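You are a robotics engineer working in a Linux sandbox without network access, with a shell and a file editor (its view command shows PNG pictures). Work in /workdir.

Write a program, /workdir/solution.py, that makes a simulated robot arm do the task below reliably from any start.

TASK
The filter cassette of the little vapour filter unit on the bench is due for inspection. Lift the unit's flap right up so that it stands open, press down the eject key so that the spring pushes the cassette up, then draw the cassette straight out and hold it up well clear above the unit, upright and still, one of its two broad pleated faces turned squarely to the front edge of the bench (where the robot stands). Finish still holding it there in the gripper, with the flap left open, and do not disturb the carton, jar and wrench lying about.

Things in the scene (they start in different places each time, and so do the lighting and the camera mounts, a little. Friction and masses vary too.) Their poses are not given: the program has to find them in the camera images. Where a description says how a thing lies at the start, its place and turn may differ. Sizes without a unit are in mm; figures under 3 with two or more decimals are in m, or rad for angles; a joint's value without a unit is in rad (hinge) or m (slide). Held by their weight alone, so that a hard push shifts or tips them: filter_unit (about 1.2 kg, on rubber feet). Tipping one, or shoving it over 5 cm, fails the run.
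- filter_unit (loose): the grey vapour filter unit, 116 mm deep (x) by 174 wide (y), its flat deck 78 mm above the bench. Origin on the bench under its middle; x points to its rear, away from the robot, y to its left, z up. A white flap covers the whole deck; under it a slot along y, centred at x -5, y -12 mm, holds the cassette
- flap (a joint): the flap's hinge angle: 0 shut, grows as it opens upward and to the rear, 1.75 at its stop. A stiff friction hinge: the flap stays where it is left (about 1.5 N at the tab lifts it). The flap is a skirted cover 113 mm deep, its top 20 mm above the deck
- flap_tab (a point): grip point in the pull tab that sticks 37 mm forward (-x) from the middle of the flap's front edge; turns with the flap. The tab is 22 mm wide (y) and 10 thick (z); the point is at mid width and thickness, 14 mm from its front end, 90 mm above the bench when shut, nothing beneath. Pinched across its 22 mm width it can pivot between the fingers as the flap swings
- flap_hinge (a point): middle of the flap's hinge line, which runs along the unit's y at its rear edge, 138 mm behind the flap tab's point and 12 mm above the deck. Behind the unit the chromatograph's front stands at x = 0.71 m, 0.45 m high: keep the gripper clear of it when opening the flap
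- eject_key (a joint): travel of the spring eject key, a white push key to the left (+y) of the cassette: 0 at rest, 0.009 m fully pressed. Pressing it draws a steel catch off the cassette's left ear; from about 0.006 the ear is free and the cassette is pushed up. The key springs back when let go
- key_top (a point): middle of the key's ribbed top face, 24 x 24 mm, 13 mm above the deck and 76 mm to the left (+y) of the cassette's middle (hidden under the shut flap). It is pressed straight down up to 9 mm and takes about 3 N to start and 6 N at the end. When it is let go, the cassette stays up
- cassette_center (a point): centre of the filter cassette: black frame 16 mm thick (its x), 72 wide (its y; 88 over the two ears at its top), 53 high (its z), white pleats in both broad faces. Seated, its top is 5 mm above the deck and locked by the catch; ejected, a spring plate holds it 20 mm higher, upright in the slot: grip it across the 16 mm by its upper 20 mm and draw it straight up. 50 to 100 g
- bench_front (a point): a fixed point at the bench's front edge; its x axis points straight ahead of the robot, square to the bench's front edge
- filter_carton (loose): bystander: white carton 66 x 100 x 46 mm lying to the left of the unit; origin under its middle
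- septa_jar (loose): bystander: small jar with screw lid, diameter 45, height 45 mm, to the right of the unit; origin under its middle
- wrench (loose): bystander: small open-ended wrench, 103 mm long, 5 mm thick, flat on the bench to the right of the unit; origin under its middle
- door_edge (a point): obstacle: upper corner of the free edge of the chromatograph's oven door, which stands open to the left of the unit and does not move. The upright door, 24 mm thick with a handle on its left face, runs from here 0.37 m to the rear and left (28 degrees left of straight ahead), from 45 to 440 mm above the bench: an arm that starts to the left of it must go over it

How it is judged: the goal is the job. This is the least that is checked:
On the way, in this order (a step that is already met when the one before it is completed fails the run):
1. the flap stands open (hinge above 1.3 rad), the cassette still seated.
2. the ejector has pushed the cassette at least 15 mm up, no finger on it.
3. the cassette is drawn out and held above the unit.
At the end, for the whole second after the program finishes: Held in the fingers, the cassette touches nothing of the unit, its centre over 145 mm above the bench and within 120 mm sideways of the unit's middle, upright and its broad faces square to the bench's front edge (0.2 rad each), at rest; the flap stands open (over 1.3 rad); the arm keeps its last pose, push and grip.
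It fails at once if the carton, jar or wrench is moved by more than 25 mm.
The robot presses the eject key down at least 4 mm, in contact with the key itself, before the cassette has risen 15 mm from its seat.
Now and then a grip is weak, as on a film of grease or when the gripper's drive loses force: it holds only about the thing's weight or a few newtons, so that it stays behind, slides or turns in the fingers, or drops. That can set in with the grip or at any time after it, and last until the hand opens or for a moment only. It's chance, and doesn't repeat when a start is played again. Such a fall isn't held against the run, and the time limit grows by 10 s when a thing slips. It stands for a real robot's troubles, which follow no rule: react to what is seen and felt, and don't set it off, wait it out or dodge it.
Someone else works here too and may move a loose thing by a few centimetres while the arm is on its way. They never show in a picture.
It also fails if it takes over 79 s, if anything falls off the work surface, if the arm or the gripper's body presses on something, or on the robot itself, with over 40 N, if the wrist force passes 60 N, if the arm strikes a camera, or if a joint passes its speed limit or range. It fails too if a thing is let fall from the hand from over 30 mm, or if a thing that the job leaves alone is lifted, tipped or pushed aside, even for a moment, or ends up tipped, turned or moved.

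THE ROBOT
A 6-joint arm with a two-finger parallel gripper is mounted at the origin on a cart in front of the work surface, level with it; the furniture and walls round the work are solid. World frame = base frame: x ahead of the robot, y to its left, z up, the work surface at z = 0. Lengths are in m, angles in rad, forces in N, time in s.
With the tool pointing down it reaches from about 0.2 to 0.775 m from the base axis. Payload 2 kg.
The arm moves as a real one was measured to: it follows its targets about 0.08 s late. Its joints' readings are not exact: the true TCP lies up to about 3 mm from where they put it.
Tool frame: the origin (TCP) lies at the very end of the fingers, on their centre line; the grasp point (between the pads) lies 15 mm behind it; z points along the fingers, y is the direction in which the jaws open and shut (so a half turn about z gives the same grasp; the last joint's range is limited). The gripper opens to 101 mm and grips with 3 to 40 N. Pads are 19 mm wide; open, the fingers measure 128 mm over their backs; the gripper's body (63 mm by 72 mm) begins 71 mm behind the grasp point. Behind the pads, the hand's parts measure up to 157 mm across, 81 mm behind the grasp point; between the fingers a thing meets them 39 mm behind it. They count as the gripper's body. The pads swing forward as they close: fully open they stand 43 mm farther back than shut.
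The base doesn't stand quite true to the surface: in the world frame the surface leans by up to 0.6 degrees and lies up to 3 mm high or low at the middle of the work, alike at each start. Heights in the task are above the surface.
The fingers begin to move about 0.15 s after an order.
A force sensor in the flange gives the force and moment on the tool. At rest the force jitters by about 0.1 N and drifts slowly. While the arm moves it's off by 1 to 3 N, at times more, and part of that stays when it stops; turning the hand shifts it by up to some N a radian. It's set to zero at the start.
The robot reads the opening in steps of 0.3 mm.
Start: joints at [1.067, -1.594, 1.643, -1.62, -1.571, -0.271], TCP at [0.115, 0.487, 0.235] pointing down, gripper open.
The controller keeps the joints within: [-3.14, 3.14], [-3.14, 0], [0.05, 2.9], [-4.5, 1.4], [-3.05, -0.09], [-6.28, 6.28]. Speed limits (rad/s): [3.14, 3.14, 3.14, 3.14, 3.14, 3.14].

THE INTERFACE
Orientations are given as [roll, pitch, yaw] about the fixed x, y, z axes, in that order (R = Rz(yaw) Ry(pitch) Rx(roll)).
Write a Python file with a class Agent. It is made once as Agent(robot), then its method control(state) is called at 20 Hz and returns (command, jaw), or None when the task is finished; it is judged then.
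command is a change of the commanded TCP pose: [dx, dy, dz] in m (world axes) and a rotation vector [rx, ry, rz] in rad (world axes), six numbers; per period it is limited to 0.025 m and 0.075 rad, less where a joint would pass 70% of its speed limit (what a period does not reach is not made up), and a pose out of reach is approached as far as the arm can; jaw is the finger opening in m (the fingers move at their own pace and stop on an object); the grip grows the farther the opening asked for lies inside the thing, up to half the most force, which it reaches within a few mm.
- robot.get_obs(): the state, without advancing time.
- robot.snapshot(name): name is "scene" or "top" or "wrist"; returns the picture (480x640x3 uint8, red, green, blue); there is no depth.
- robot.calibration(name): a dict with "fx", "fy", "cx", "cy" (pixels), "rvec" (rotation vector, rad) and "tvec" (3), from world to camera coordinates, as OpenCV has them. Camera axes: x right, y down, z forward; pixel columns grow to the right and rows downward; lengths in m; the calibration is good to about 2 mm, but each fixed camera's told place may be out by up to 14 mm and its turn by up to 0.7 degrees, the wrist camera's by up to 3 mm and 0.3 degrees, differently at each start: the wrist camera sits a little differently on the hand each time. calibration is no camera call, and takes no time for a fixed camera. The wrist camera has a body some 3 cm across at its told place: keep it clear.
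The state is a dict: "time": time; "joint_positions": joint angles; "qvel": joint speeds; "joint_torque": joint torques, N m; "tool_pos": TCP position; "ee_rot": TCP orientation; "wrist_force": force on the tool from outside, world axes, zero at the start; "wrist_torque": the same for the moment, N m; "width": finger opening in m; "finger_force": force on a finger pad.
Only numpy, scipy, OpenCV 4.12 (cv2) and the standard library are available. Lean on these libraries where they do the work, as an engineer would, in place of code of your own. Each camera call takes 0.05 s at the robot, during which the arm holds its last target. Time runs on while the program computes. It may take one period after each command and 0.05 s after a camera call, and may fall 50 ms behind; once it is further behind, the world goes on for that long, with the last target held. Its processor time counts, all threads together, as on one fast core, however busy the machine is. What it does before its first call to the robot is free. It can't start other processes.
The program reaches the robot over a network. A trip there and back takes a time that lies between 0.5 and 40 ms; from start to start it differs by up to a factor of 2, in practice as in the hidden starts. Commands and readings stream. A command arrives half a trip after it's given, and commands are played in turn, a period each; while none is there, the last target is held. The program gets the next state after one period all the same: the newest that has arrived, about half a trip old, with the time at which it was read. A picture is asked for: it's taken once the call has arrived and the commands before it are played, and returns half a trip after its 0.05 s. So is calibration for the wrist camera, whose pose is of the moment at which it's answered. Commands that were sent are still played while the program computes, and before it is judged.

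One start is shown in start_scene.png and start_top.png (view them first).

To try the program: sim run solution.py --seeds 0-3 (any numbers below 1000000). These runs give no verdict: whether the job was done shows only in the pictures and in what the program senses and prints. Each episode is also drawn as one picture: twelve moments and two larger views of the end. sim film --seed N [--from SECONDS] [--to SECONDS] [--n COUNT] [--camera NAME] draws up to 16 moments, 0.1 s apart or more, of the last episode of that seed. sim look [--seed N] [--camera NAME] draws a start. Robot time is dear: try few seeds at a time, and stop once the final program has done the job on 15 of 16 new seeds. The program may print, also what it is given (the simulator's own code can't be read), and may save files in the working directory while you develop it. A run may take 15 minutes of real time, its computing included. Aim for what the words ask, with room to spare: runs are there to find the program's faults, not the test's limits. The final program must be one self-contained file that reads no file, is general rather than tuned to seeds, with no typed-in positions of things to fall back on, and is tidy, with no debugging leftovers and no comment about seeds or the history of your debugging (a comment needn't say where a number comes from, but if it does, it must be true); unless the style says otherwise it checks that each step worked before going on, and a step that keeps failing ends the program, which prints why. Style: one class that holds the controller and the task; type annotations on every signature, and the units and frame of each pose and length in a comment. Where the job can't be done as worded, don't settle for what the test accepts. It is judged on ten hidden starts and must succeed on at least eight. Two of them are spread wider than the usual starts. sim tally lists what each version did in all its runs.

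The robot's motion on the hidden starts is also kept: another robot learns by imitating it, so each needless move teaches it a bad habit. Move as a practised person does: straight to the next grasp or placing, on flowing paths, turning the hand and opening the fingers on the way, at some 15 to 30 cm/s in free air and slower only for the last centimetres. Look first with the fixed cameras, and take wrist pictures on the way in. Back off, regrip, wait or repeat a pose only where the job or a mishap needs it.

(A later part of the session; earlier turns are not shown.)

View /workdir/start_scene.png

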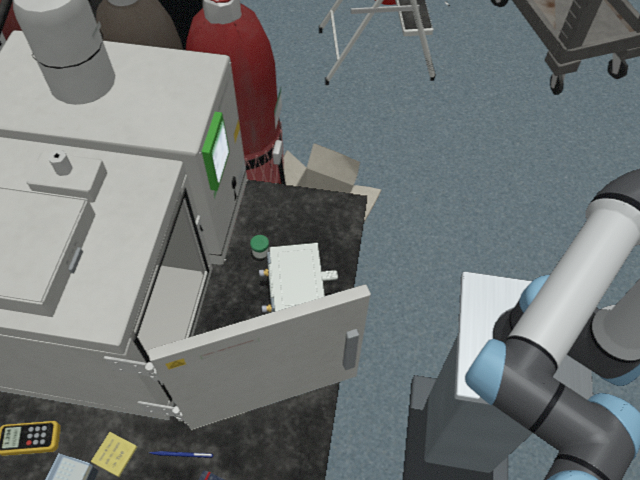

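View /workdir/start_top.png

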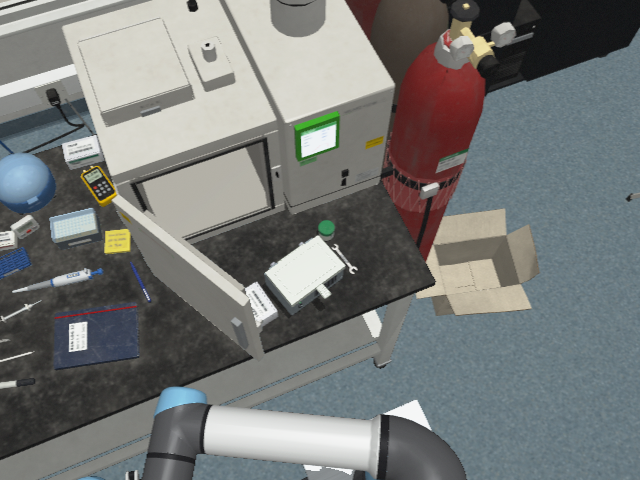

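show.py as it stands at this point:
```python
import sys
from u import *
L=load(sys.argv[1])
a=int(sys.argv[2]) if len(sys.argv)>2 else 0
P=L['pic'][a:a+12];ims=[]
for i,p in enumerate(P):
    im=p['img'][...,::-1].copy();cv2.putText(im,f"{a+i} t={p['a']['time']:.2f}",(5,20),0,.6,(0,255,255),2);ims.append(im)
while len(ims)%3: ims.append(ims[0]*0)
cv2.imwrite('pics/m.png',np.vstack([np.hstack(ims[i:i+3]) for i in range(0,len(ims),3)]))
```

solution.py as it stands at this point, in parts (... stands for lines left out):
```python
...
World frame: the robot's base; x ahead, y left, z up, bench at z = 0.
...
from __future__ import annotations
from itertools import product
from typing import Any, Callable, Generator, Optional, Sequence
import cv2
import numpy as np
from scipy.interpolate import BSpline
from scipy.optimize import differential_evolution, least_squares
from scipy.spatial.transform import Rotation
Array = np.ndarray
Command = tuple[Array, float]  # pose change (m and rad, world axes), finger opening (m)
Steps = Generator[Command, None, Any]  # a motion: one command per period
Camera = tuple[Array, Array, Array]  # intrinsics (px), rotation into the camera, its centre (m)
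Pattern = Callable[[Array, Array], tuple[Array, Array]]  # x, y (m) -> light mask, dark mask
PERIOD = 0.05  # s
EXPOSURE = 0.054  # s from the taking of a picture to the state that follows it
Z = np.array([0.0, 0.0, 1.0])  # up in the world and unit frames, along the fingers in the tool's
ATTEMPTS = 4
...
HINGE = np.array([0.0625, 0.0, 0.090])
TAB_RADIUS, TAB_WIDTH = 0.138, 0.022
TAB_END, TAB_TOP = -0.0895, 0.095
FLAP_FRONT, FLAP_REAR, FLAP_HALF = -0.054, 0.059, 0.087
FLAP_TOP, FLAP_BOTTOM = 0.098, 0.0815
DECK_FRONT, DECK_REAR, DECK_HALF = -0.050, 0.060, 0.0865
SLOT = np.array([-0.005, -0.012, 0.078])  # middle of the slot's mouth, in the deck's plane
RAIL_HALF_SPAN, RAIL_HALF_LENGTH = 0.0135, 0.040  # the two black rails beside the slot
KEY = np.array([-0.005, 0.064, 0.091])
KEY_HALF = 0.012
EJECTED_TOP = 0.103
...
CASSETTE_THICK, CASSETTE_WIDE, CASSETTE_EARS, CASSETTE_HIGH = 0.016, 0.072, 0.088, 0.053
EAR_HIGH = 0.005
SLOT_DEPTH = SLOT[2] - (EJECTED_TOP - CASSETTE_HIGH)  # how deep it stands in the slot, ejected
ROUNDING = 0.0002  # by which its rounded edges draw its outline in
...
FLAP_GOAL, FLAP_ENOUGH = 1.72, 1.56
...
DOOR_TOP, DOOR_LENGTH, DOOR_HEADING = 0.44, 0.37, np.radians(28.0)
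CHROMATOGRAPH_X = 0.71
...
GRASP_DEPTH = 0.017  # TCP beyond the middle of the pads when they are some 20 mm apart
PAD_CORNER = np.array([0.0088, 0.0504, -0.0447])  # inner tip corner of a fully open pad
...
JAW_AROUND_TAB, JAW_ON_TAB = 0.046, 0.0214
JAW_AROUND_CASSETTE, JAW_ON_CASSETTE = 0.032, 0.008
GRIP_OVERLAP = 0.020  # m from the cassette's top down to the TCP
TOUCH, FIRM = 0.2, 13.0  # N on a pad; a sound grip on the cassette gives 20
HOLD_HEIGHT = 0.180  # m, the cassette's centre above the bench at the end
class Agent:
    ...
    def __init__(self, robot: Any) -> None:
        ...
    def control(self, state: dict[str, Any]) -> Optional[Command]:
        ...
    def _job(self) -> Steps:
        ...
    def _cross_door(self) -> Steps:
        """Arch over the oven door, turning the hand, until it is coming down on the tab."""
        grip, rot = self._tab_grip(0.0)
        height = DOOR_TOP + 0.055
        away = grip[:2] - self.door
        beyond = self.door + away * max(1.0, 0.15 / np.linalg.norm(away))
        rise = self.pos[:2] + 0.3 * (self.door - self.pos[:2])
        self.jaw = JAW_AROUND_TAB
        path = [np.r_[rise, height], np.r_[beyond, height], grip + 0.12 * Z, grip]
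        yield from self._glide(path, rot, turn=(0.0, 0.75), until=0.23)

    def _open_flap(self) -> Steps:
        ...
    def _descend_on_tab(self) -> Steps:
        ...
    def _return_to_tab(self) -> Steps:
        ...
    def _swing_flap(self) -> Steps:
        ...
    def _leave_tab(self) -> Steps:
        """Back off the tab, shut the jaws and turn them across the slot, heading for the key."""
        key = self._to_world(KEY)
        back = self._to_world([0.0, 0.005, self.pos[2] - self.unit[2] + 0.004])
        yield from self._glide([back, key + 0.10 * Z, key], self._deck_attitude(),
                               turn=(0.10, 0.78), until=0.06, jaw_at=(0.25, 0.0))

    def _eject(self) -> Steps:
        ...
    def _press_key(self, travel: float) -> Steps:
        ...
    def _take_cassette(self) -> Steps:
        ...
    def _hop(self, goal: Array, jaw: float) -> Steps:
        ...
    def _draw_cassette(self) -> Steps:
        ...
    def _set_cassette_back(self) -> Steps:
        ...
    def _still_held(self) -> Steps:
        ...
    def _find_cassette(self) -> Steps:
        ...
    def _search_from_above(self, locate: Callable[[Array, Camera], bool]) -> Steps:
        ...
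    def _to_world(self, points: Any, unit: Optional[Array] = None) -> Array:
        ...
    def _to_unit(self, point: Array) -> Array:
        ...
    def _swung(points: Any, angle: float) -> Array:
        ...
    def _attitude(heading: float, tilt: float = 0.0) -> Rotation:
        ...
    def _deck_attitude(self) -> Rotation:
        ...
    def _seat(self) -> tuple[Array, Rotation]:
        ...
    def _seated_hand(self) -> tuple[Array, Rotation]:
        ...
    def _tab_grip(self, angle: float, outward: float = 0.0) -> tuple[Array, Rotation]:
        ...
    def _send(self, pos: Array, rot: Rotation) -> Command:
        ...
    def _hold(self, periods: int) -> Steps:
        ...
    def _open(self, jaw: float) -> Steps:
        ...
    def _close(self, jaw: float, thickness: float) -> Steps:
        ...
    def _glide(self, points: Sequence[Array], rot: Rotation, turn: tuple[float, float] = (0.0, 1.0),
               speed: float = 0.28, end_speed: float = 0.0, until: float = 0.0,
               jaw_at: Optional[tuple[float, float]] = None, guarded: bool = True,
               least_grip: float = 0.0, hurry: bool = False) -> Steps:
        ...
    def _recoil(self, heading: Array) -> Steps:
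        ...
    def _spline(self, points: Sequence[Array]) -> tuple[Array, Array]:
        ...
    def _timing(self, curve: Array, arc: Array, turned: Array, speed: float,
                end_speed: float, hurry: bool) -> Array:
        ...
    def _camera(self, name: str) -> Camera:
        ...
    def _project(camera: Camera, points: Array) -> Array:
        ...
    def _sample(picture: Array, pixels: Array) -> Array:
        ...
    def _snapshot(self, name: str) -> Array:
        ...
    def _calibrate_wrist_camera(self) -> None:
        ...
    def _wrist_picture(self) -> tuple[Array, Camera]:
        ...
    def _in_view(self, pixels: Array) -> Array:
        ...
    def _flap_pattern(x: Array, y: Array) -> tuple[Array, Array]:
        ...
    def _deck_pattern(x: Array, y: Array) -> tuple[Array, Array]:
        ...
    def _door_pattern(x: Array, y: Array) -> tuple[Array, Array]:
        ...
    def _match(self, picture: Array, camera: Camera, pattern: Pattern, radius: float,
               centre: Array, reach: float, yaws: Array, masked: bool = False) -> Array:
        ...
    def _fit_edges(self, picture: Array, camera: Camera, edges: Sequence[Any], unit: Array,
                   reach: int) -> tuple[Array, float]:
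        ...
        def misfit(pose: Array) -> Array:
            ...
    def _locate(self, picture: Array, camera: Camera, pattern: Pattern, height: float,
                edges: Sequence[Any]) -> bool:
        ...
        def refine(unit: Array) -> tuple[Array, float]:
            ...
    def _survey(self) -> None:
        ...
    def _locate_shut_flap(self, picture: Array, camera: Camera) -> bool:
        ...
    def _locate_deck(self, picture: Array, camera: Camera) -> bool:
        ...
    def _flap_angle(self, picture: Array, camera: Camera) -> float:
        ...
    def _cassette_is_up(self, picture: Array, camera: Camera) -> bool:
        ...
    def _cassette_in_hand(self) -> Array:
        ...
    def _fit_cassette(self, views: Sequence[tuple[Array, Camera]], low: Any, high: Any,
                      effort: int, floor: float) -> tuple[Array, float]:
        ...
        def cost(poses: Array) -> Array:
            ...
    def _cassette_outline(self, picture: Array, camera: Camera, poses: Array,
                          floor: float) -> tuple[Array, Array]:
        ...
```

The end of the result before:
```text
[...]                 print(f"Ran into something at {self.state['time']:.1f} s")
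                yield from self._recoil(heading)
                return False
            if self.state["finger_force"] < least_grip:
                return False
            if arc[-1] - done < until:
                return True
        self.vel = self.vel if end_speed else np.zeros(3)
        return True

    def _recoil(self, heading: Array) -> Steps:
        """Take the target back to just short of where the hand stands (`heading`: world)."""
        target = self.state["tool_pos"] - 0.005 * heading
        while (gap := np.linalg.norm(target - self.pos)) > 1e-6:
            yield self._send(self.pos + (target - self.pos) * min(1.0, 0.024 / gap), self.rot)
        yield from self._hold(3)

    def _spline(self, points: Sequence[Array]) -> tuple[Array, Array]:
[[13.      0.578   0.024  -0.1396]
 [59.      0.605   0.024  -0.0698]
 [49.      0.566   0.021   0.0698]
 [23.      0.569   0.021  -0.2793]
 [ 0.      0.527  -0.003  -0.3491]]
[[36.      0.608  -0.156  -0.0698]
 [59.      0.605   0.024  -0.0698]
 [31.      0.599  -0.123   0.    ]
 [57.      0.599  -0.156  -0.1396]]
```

```bash
cd /workdir; python3 - <<'E'
s=open('solution.py').read()
def rep(a,b):
    global s
    assert s.count(a)==1,(s.count(a),a);s=s.replace(a,b)
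rep('''        yield from self._glide(path, rot, turn=(0.0, 0.75), until=0.23)
''','''        if not (yield from self._glide(path, rot, turn=(0.0, 0.75), until=0.23)):
            raise RuntimeError("the way over the door is blocked")
''')
rep('''        yield from self._glide([back, key + 0.10 * Z, key], self._deck_attitude(),
                               turn=(0.10, 0.78), until=0.06, jaw_at=(0.25, 0.0))
''','''        if not (yield from self._glide([back, key + 0.10 * Z, key], self._deck_attitude(),
                                       turn=(0.10, 0.78), until=0.06, jaw_at=(0.25, 0.0))):
            raise RuntimeError("the way to the key is blocked")
''')
open('solution.py','w').write(s)
E
cat > diag.py <<'E'

_Quiet = Agent
class Agent(_Quiet):
    def _flap_angle(s,*a):
        r=super()._flap_angle(*a); print('flap',round(r,2),'unit',s.unit,'door',s.door); return r
    def _fit_cassette(s,*a):
        r=super()._fit_cassette(*a); print('cassette',(r[0]*1000).round(1),round(r[1],2)); return r
E
cat solution.py wrap.py diag.py > dev.py; for s in 23 59 0; do sim run dev.py --seeds $s; done
```

```text
seed 23: ran (15.02 s)
  peaks (forces smoothed over 0.04 s; joint_speed as a share of its limit): {'wrist_N': 5.55, 'joint_speed': 0.43}
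  printed:
    log 14
    flap 1.68 unit [ 0.5598  0.0259 -0.0016 -0.2513] door [0.374 0.148]
    cassette [-0.1  0.  -2.7  0.   3.2  0. ] 0.88
    cassette [-0.2  0.  -2.3  0.   7.4  0. ] 0.87
    Done at 13.7 s
seed 23 drawn, picture: /workdir/pics/film_19_23.png
1 run
seed 59: ran (15.07 s)
  peaks (forces smoothed over 0.04 s; joint_speed as a share of its limit): {'wrist_N': 5.75, 'joint_speed': 0.45}
  printed:
    log 15
    flap 1.68 unit [ 0.5985  0.0335 -0.0002 -0.0783] door [0.374 0.148]
    cassette [-1.3  0.  -1.6  0.   5.   0. ] 0.86
    cassette [-1.4  0.  -1.3  0.   8.7  0. ] 0.87
    Done at 13.7 s
seed 59 drawn, picture: /workdir/pics/film_20_59.png
1 run
seed 0: ran (14.91 s)
  peaks (forces smoothed over 0.04 s; joint_speed as a share of its limit): {'wrist_N': 5.64, 'joint_speed': 0.43}
  printed:
    log 16
    flap 1.68 unit [ 0.5192  0.001  -0.001  -0.3071] door [0.39 0.16]
    cassette [-0.5  0.  -2.2  0.   6.   0. ] 0.83
    cassette [-0.6  0.  -1.6  0.  15.3  0. ] 0.84
    Done at 13.6 s
seed 0 drawn, picture: /workdir/pics/film_21_0.png
1 run
```

```bash
cd /workdir; sim run solution.py --seeds 1000-1007
```

```text
seed 1000: ran (15.32 s)
  peaks (forces smoothed over 0.04 s; joint_speed as a share of its limit): {'wrist_N': 5.51, 'joint_speed': 0.44}
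  printed:
    Done at 14.0 s
seed 1001: ran (15.6 s)
  peaks (forces smoothed over 0.04 s; joint_speed as a share of its limit): {'wrist_N': 5.8, 'joint_speed': 0.55}
  printed:
    Done at 14.2 s
seed 1002: ran (15.68 s, 0.12 s of it while the program computed)
  peaks (forces smoothed over 0.04 s; joint_speed as a share of its limit): {'wrist_N': 6.49, 'joint_speed': 0.46}
  printed:
    Done at 14.3 s
seed 1003: ran (15.44 s)
  peaks (forces smoothed over 0.04 s; joint_speed as a share of its limit): {'wrist_N': 7.38, 'joint_speed': 0.49}
  printed:
    Done at 14.1 s
seed 1004: ran (15.42 s)
  peaks (forces smoothed over 0.04 s; joint_speed as a share of its limit): {'wrist_N': 6.34, 'joint_speed': 0.46}
  printed:
    Done at 14.1 s
seed 1005: ran (15.17 s)
  peaks (forces smoothed over 0.04 s; joint_speed as a share of its limit): {'wrist_N': 5.74, 'joint_speed': 0.5}
  printed:
    Done at 13.8 s
seed 1006: ran (15.17 s)
  peaks (forces smoothed over 0.04 s; joint_speed as a share of its limit): {'wrist_N': 5.6, 'joint_speed': 0.43}
  printed:
    Done at 13.8 s
seed 1007: ran (15.22 s)
  peaks (forces smoothed over 0.04 s; joint_speed as a share of its limit): {'wrist_N': 5.77, 'joint_speed': 0.44}
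  printed:
    Done at 13.9 s
seed 1000 drawn, picture: /workdir/pics/film_29_1000.png
seed 1001 drawn, picture: /workdir/pics/film_29_1001.png
seed 1002 drawn, picture: /workdir/pics/film_29_1002.png
seed 1003 drawn, picture: /workdir/pics/film_29_1003.png
seed 1004 drawn, picture: /workdir/pics/film_29_1004.png
seed 1005 drawn, picture: /workdir/pics/film_29_1005.png
seed 1006 drawn, picture: /workdir/pics/film_29_1006.png
seed 1007 drawn, picture: /workdir/pics/film_29_1007.png
8 run
```

```bash
cd /workdir; cat > ends.py <<'E'
import sys,glob,cv2,numpy as np
t=[]
for s in range(int(sys.argv[1]),int(sys.argv[2])+1):
    im=cv2.imread(sorted(glob.glob(f'pics/film_*_{s}.png'))[-1]);a=np.hstack([cv2.resize(im[675:,:600],(480,360)),cv2.resize(im[675+130:675+370,600+170:600+490],(480,360),interpolation=cv2.INTER_CUBIC)])
    cv2.putText(a,str(s),(100,25),0,.8,(0,255,255),2);t.append(a)
cv2.imwrite('pics/m.png',np.vstack([np.hstack(t[i:i+2]) for i in range(0,len(t),2)]))
E
python3 ends.py 1000 1007
```

View /workdir/pics/m.png

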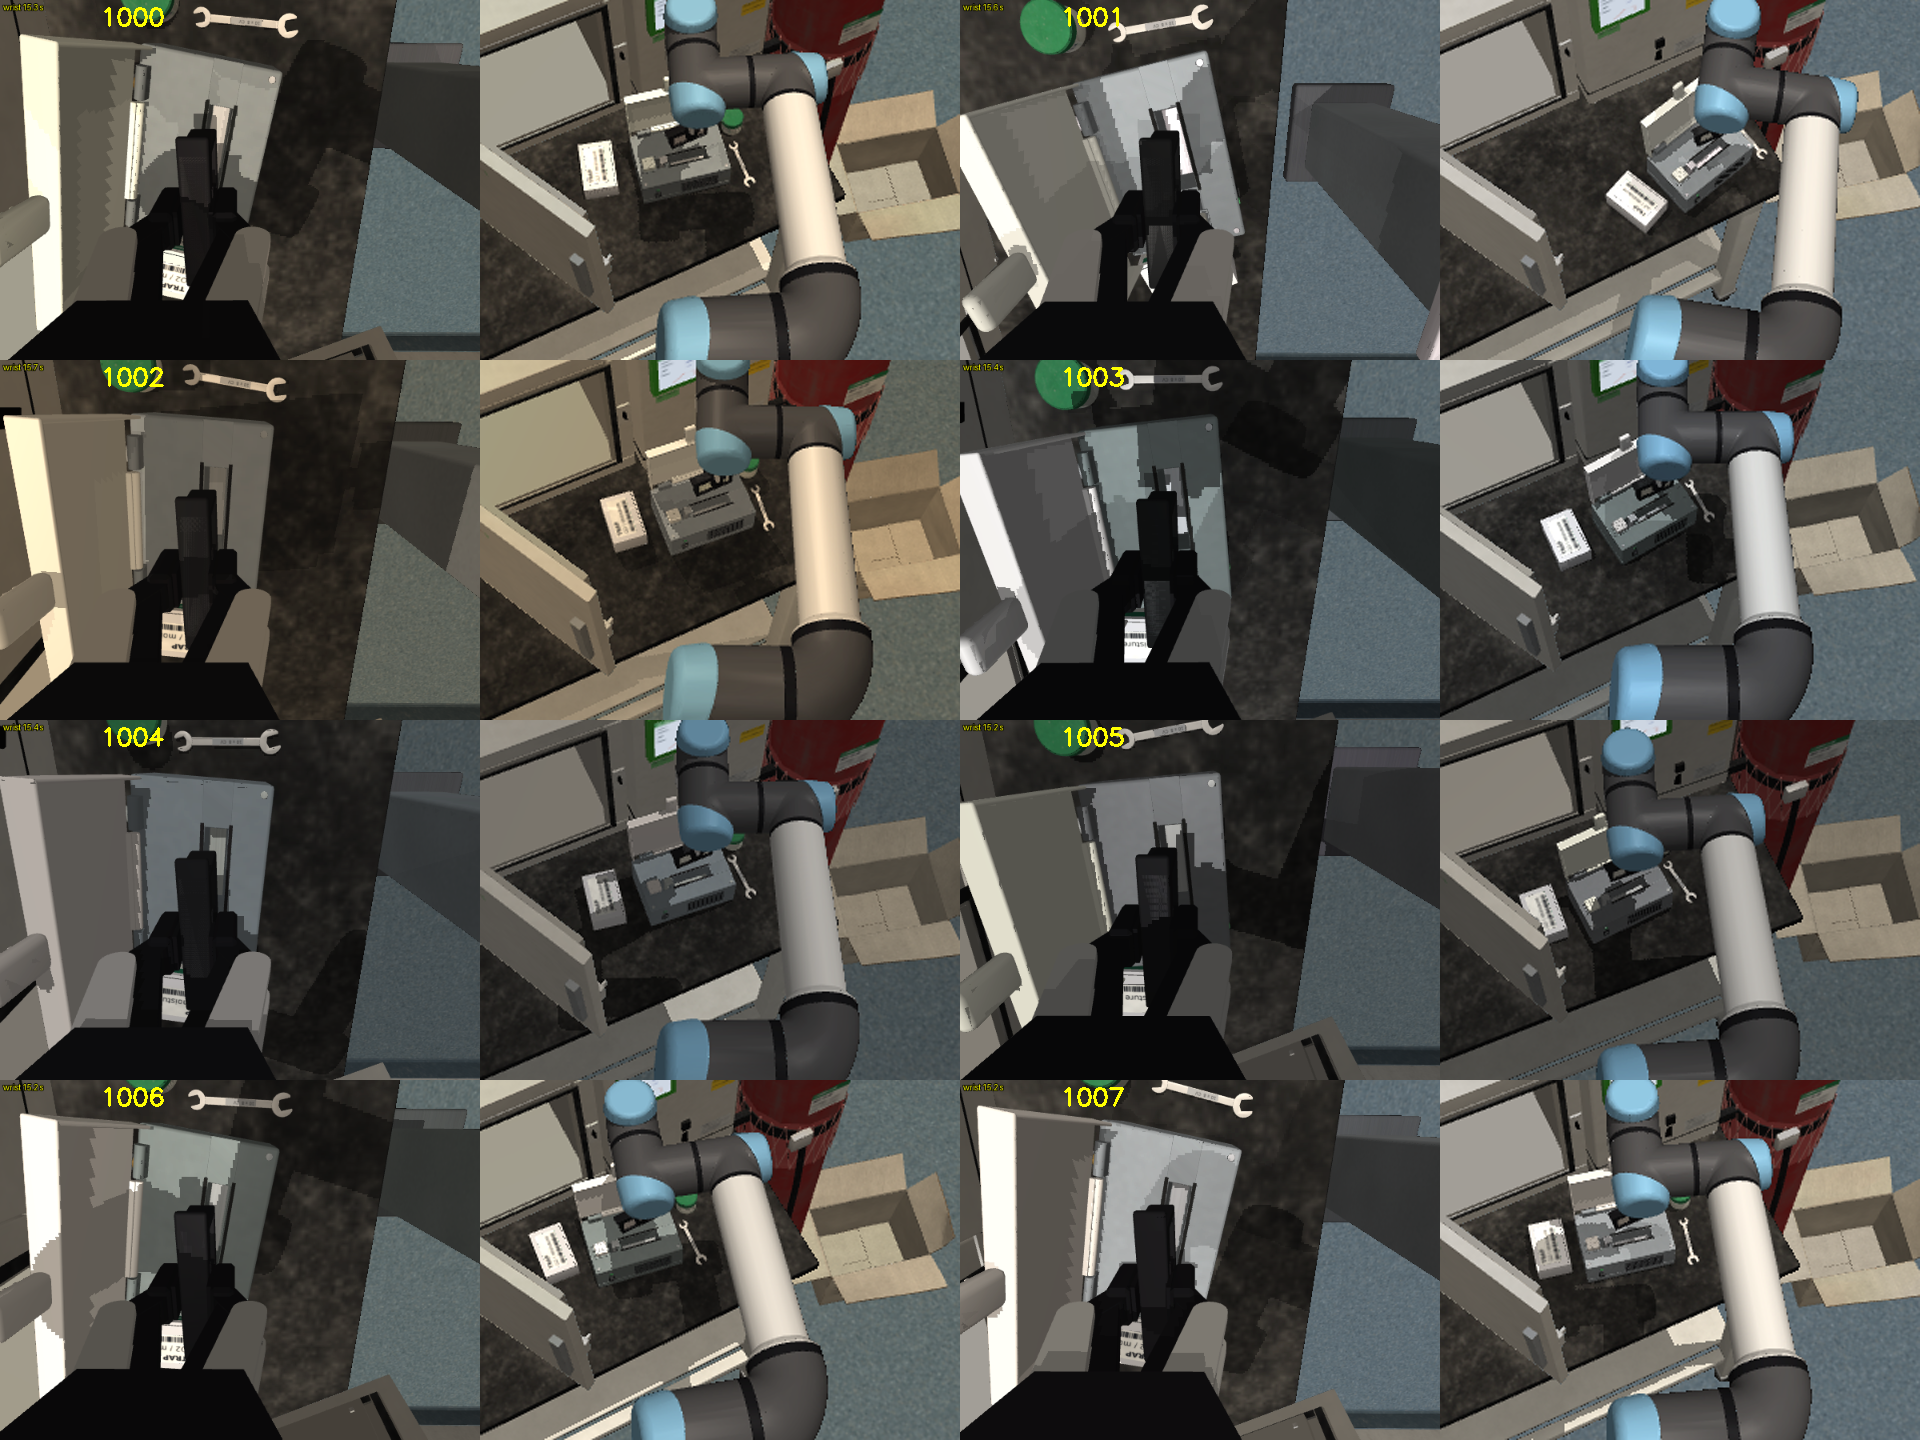

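```bash
cd /workdir; sim run solution.py --seeds 1008-1015 | grep -v drawn; python3 ends.py 1008 1015
```

View /workdir/pics/m.png

```text
seed 1008: ran (15.62 s, 0.07 s of it while the program computed)
  peaks (forces smoothed over 0.04 s; joint_speed as a share of its limit): {'wrist_N': 5.62, 'joint_speed': 0.52}
  printed:
    Done at 14.2 s
seed 1009: ran (15.06 s)
  peaks (forces smoothed over 0.04 s; joint_speed as a share of its limit): {'wrist_N': 5.55, 'joint_speed': 0.43}
  printed:
    Done at 13.7 s
seed 1010: ran (15.27 s)
  peaks (forces smoothed over 0.04 s; joint_speed as a share of its limit): {'wrist_N': 5.58, 'joint_speed': 0.58}
  printed:
    Done at 13.9 s
seed 1011: ran (14.9 s)
  peaks (forces smoothed over 0.04 s; joint_speed as a share of its limit): {'wrist_N': 5.64, 'joint_speed': 0.43}
  printed:
    Done at 13.5 s
seed 1012: ran (15.31 s)
  peaks (forces smoothed over 0.04 s; joint_speed as a share of its limit): {'wrist_N': 7.04, 'joint_speed': 0.51}
  printed:
    Done at 13.9 s
seed 1013: ran (15.47 s)
  peaks (forces smoothed over 0.04 s; joint_speed as a share of its limit): {'wrist_N': 5.7, 'joint_speed': 0.49}
  printed:
    Done at 14.1 s
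seed 1014: ran (15.41 s)
  peaks (forces smoothed over 0.04 s; joint_speed as a share of its limit): {'wrist_N': 5.89, 'joint_speed': 0.57}
  printed:
    Done at 14.1 s
seed 1015: ran (15.01 s)
  peaks (forces smoothed over 0.04 s; joint_speed as a share of its limit): {'wrist_N': 5.54, 'joint_speed': 0.42}
  printed:
    Done at 13.7 s
8 run
```

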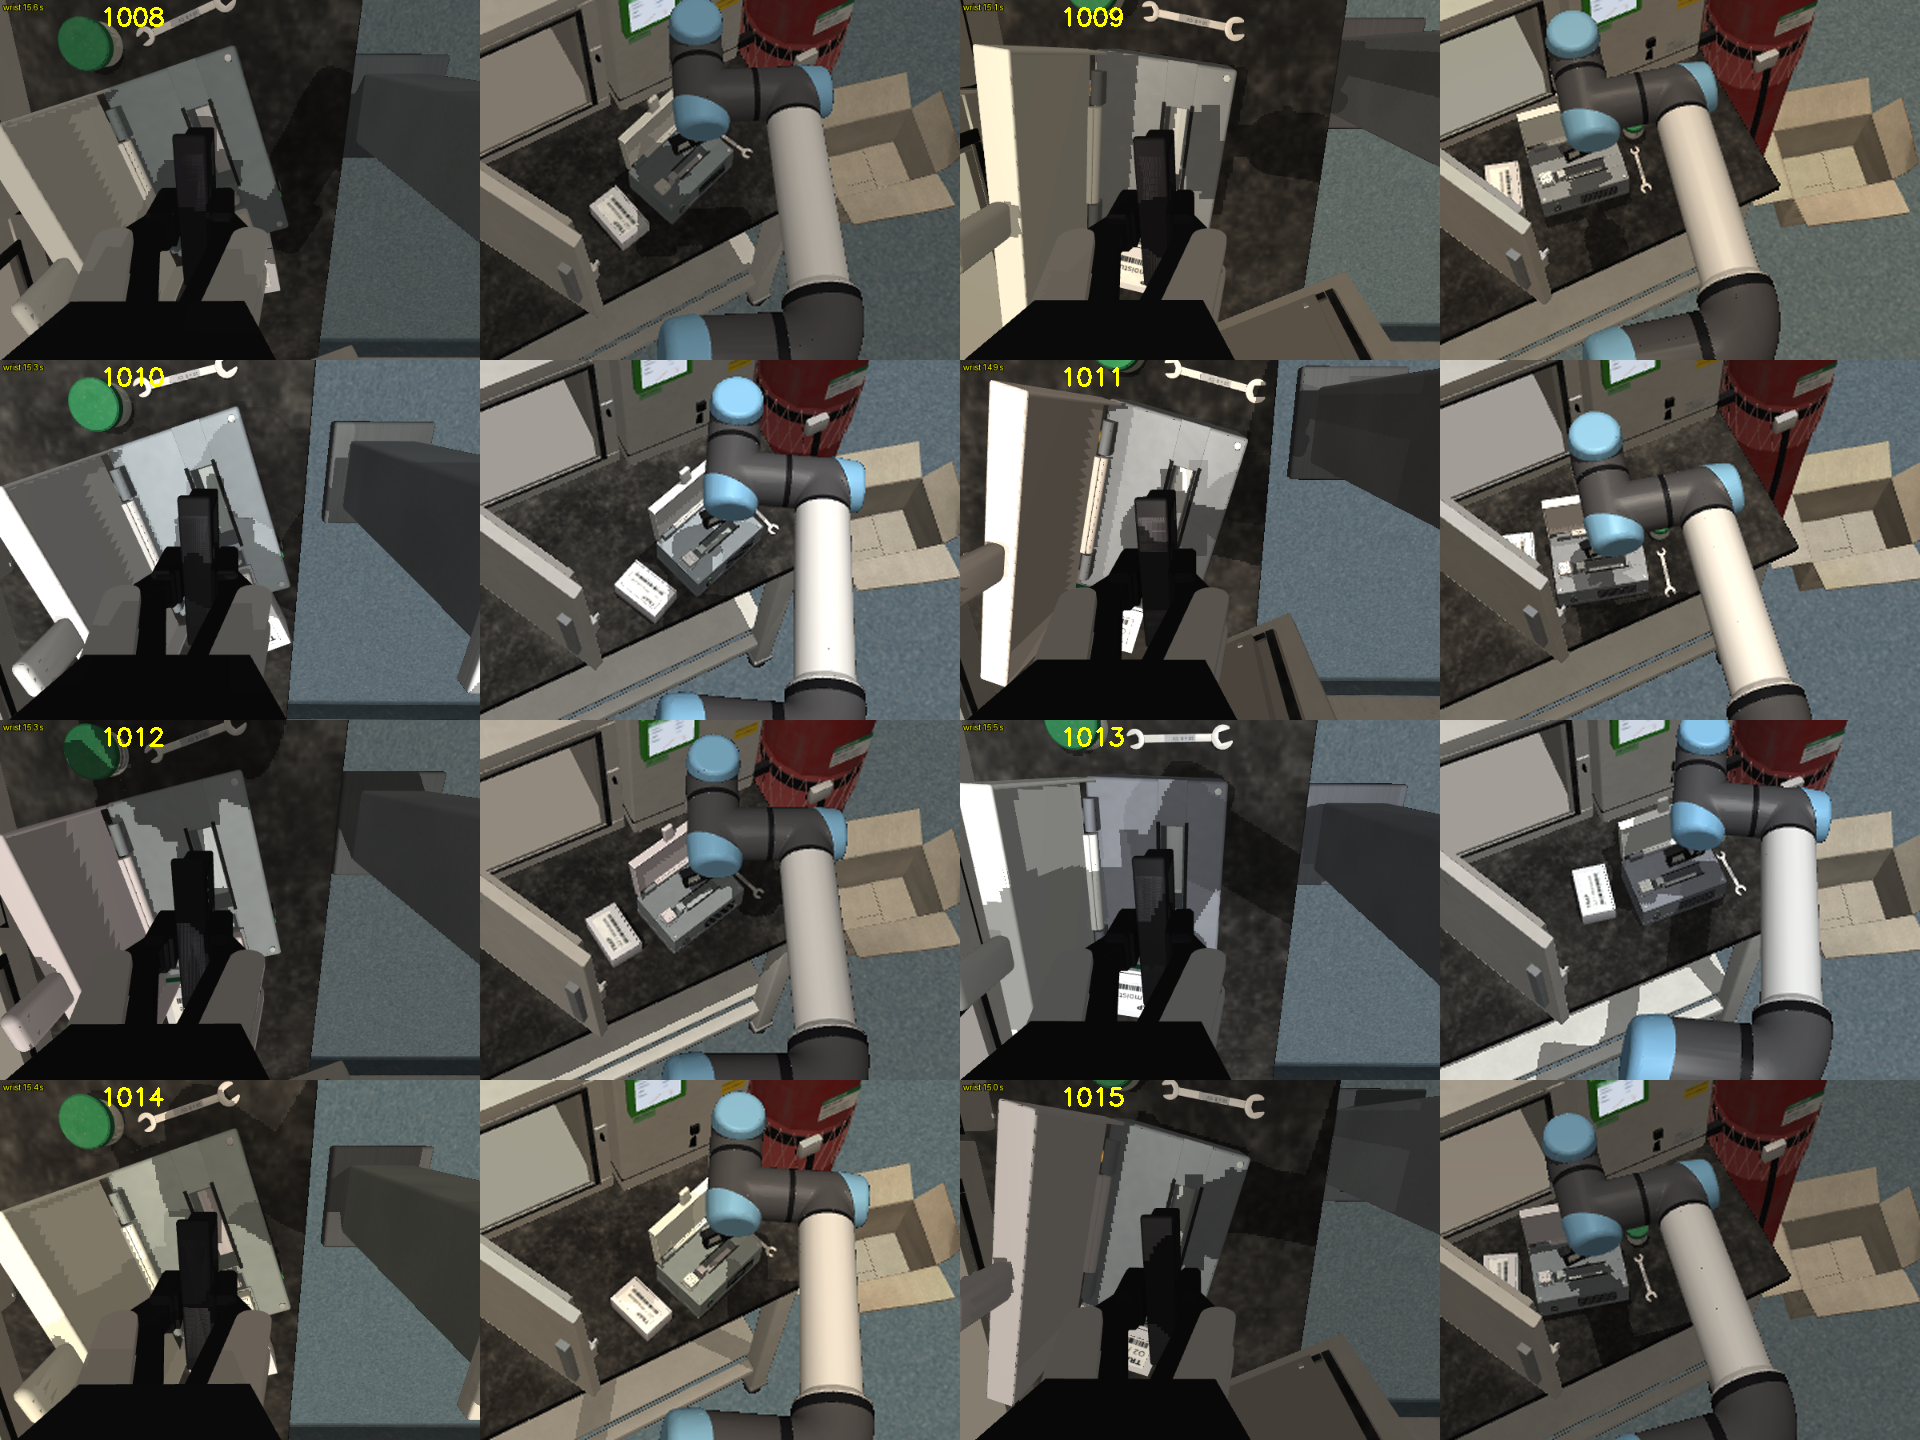

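```bash
cd /workdir; sim tally; mkdir -p dev && mv probe.py dev.py diag.py f1.py f2.py fault.py wrap.py replay.py show.py trace.py ends.py t.py t2.py t3.py u.py d w dev/; rm -rf __pycache__; grep -n "print(\|open(\|^class \|^import\|^from" solution.py; awk 'length>100' solution.py; wc -l solution.py; ls
```

```text
versions 1-1: 2 runs
version 2, probe.py: 1 runs, on seeds 0; peak wrist force 2 N, highest fall 0 mm, largest shift of a thing to be left alone 0 mm
version 3, dev.py: 1 runs, on seeds 0; peak wrist force 62 N, highest fall 1 mm, largest shift of a thing to be left alone 0 mm
version 4, dev.py: 1 runs, on seeds 0; peak wrist force 64 N, highest fall 2 mm, largest shift of a thing to be left alone 0 mm
version 5, dev.py: 1 runs, on seeds 0; peak wrist force 30 N, highest fall 0 mm, largest shift of a thing to be left alone 0 mm
version 6, dev.py: 2 runs, on seeds 1-2; peak wrist force 6 N, highest fall 0 mm, largest shift of a thing to be left alone 0 mm
version 7, dev.py: 6 runs, on seeds 3-8; peak wrist force 12 N, highest fall 7 mm, largest shift of a thing to be left alone 0 mm
version 8, f1.py: 1 runs, on seeds 9; peak wrist force 8 N, highest fall 3 mm, largest shift of a thing to be left alone 0 mm
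version 9, f2.py: 1 runs, on seeds 10; peak wrist force 65 N, highest fall 42 mm, largest shift of a thing to be left alone 0 mm
version 10, f1.py: 1 runs, on seeds 11; peak wrist force 6 N, highest fall 14 mm, largest shift of a thing to be left alone 0 mm
version 11, f2.py: 1 runs, on seeds 10; peak wrist force 8 N, highest fall 42 mm, largest shift of a thing to be left alone 0 mm
version 12, dev.py: 3 runs, on seeds 0,23,59; peak wrist force 6 N, highest fall 0 mm, largest shift of a thing to be left alone 0 mm
version 13, solution.py as it stands: 16 runs, on seeds 1000-1015; peak wrist force 7 N, highest fall 0 mm, largest shift of a thing to be left alone 0 mm
8:from __future__ import annotations
10:from itertools import product
11:from typing import Any, Callable, Generator, Optional, Sequence
13:import cv2
14:import numpy as np
15:from scipy.interpolate import BSpline
16:from scipy.optimize import differential_evolution, least_squares
17:from scipy.spatial.transform import Rotation
65:class Agent:
90:            print(f"Gave up at {state['time']:.1f} s: {reason}")
103:        print(f"Done at {self.state['time']:.1f} s")
125:            yield from self._open(JAW_AROUND_TAB)
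130:            print(f"The flap stands at {self.flap:.2f} rad: taking the tab again")
162:                print("The tab slipped out of the fingers")
195:            print("The cassette has not come up: pressing again")
232:                print("The cassette slipped: it needs a new grip")
234:                yield from self._open(JAW_AROUND_CASSETTE)
237:                print("No cassette stands out of the slot: back to the key")
243:                yield from self._open(JAW_AROUND_CASSETTE)
340:            print("Lost sight of the unit: rising for a wider view")
417:    def _open(self, jaw: float) -> Steps:
465:                print(f"Ran into something at {self.state['time']:.1f} s")
842 solution.py
dev
pics
solution.py
start_scene.png
start_top.png
```

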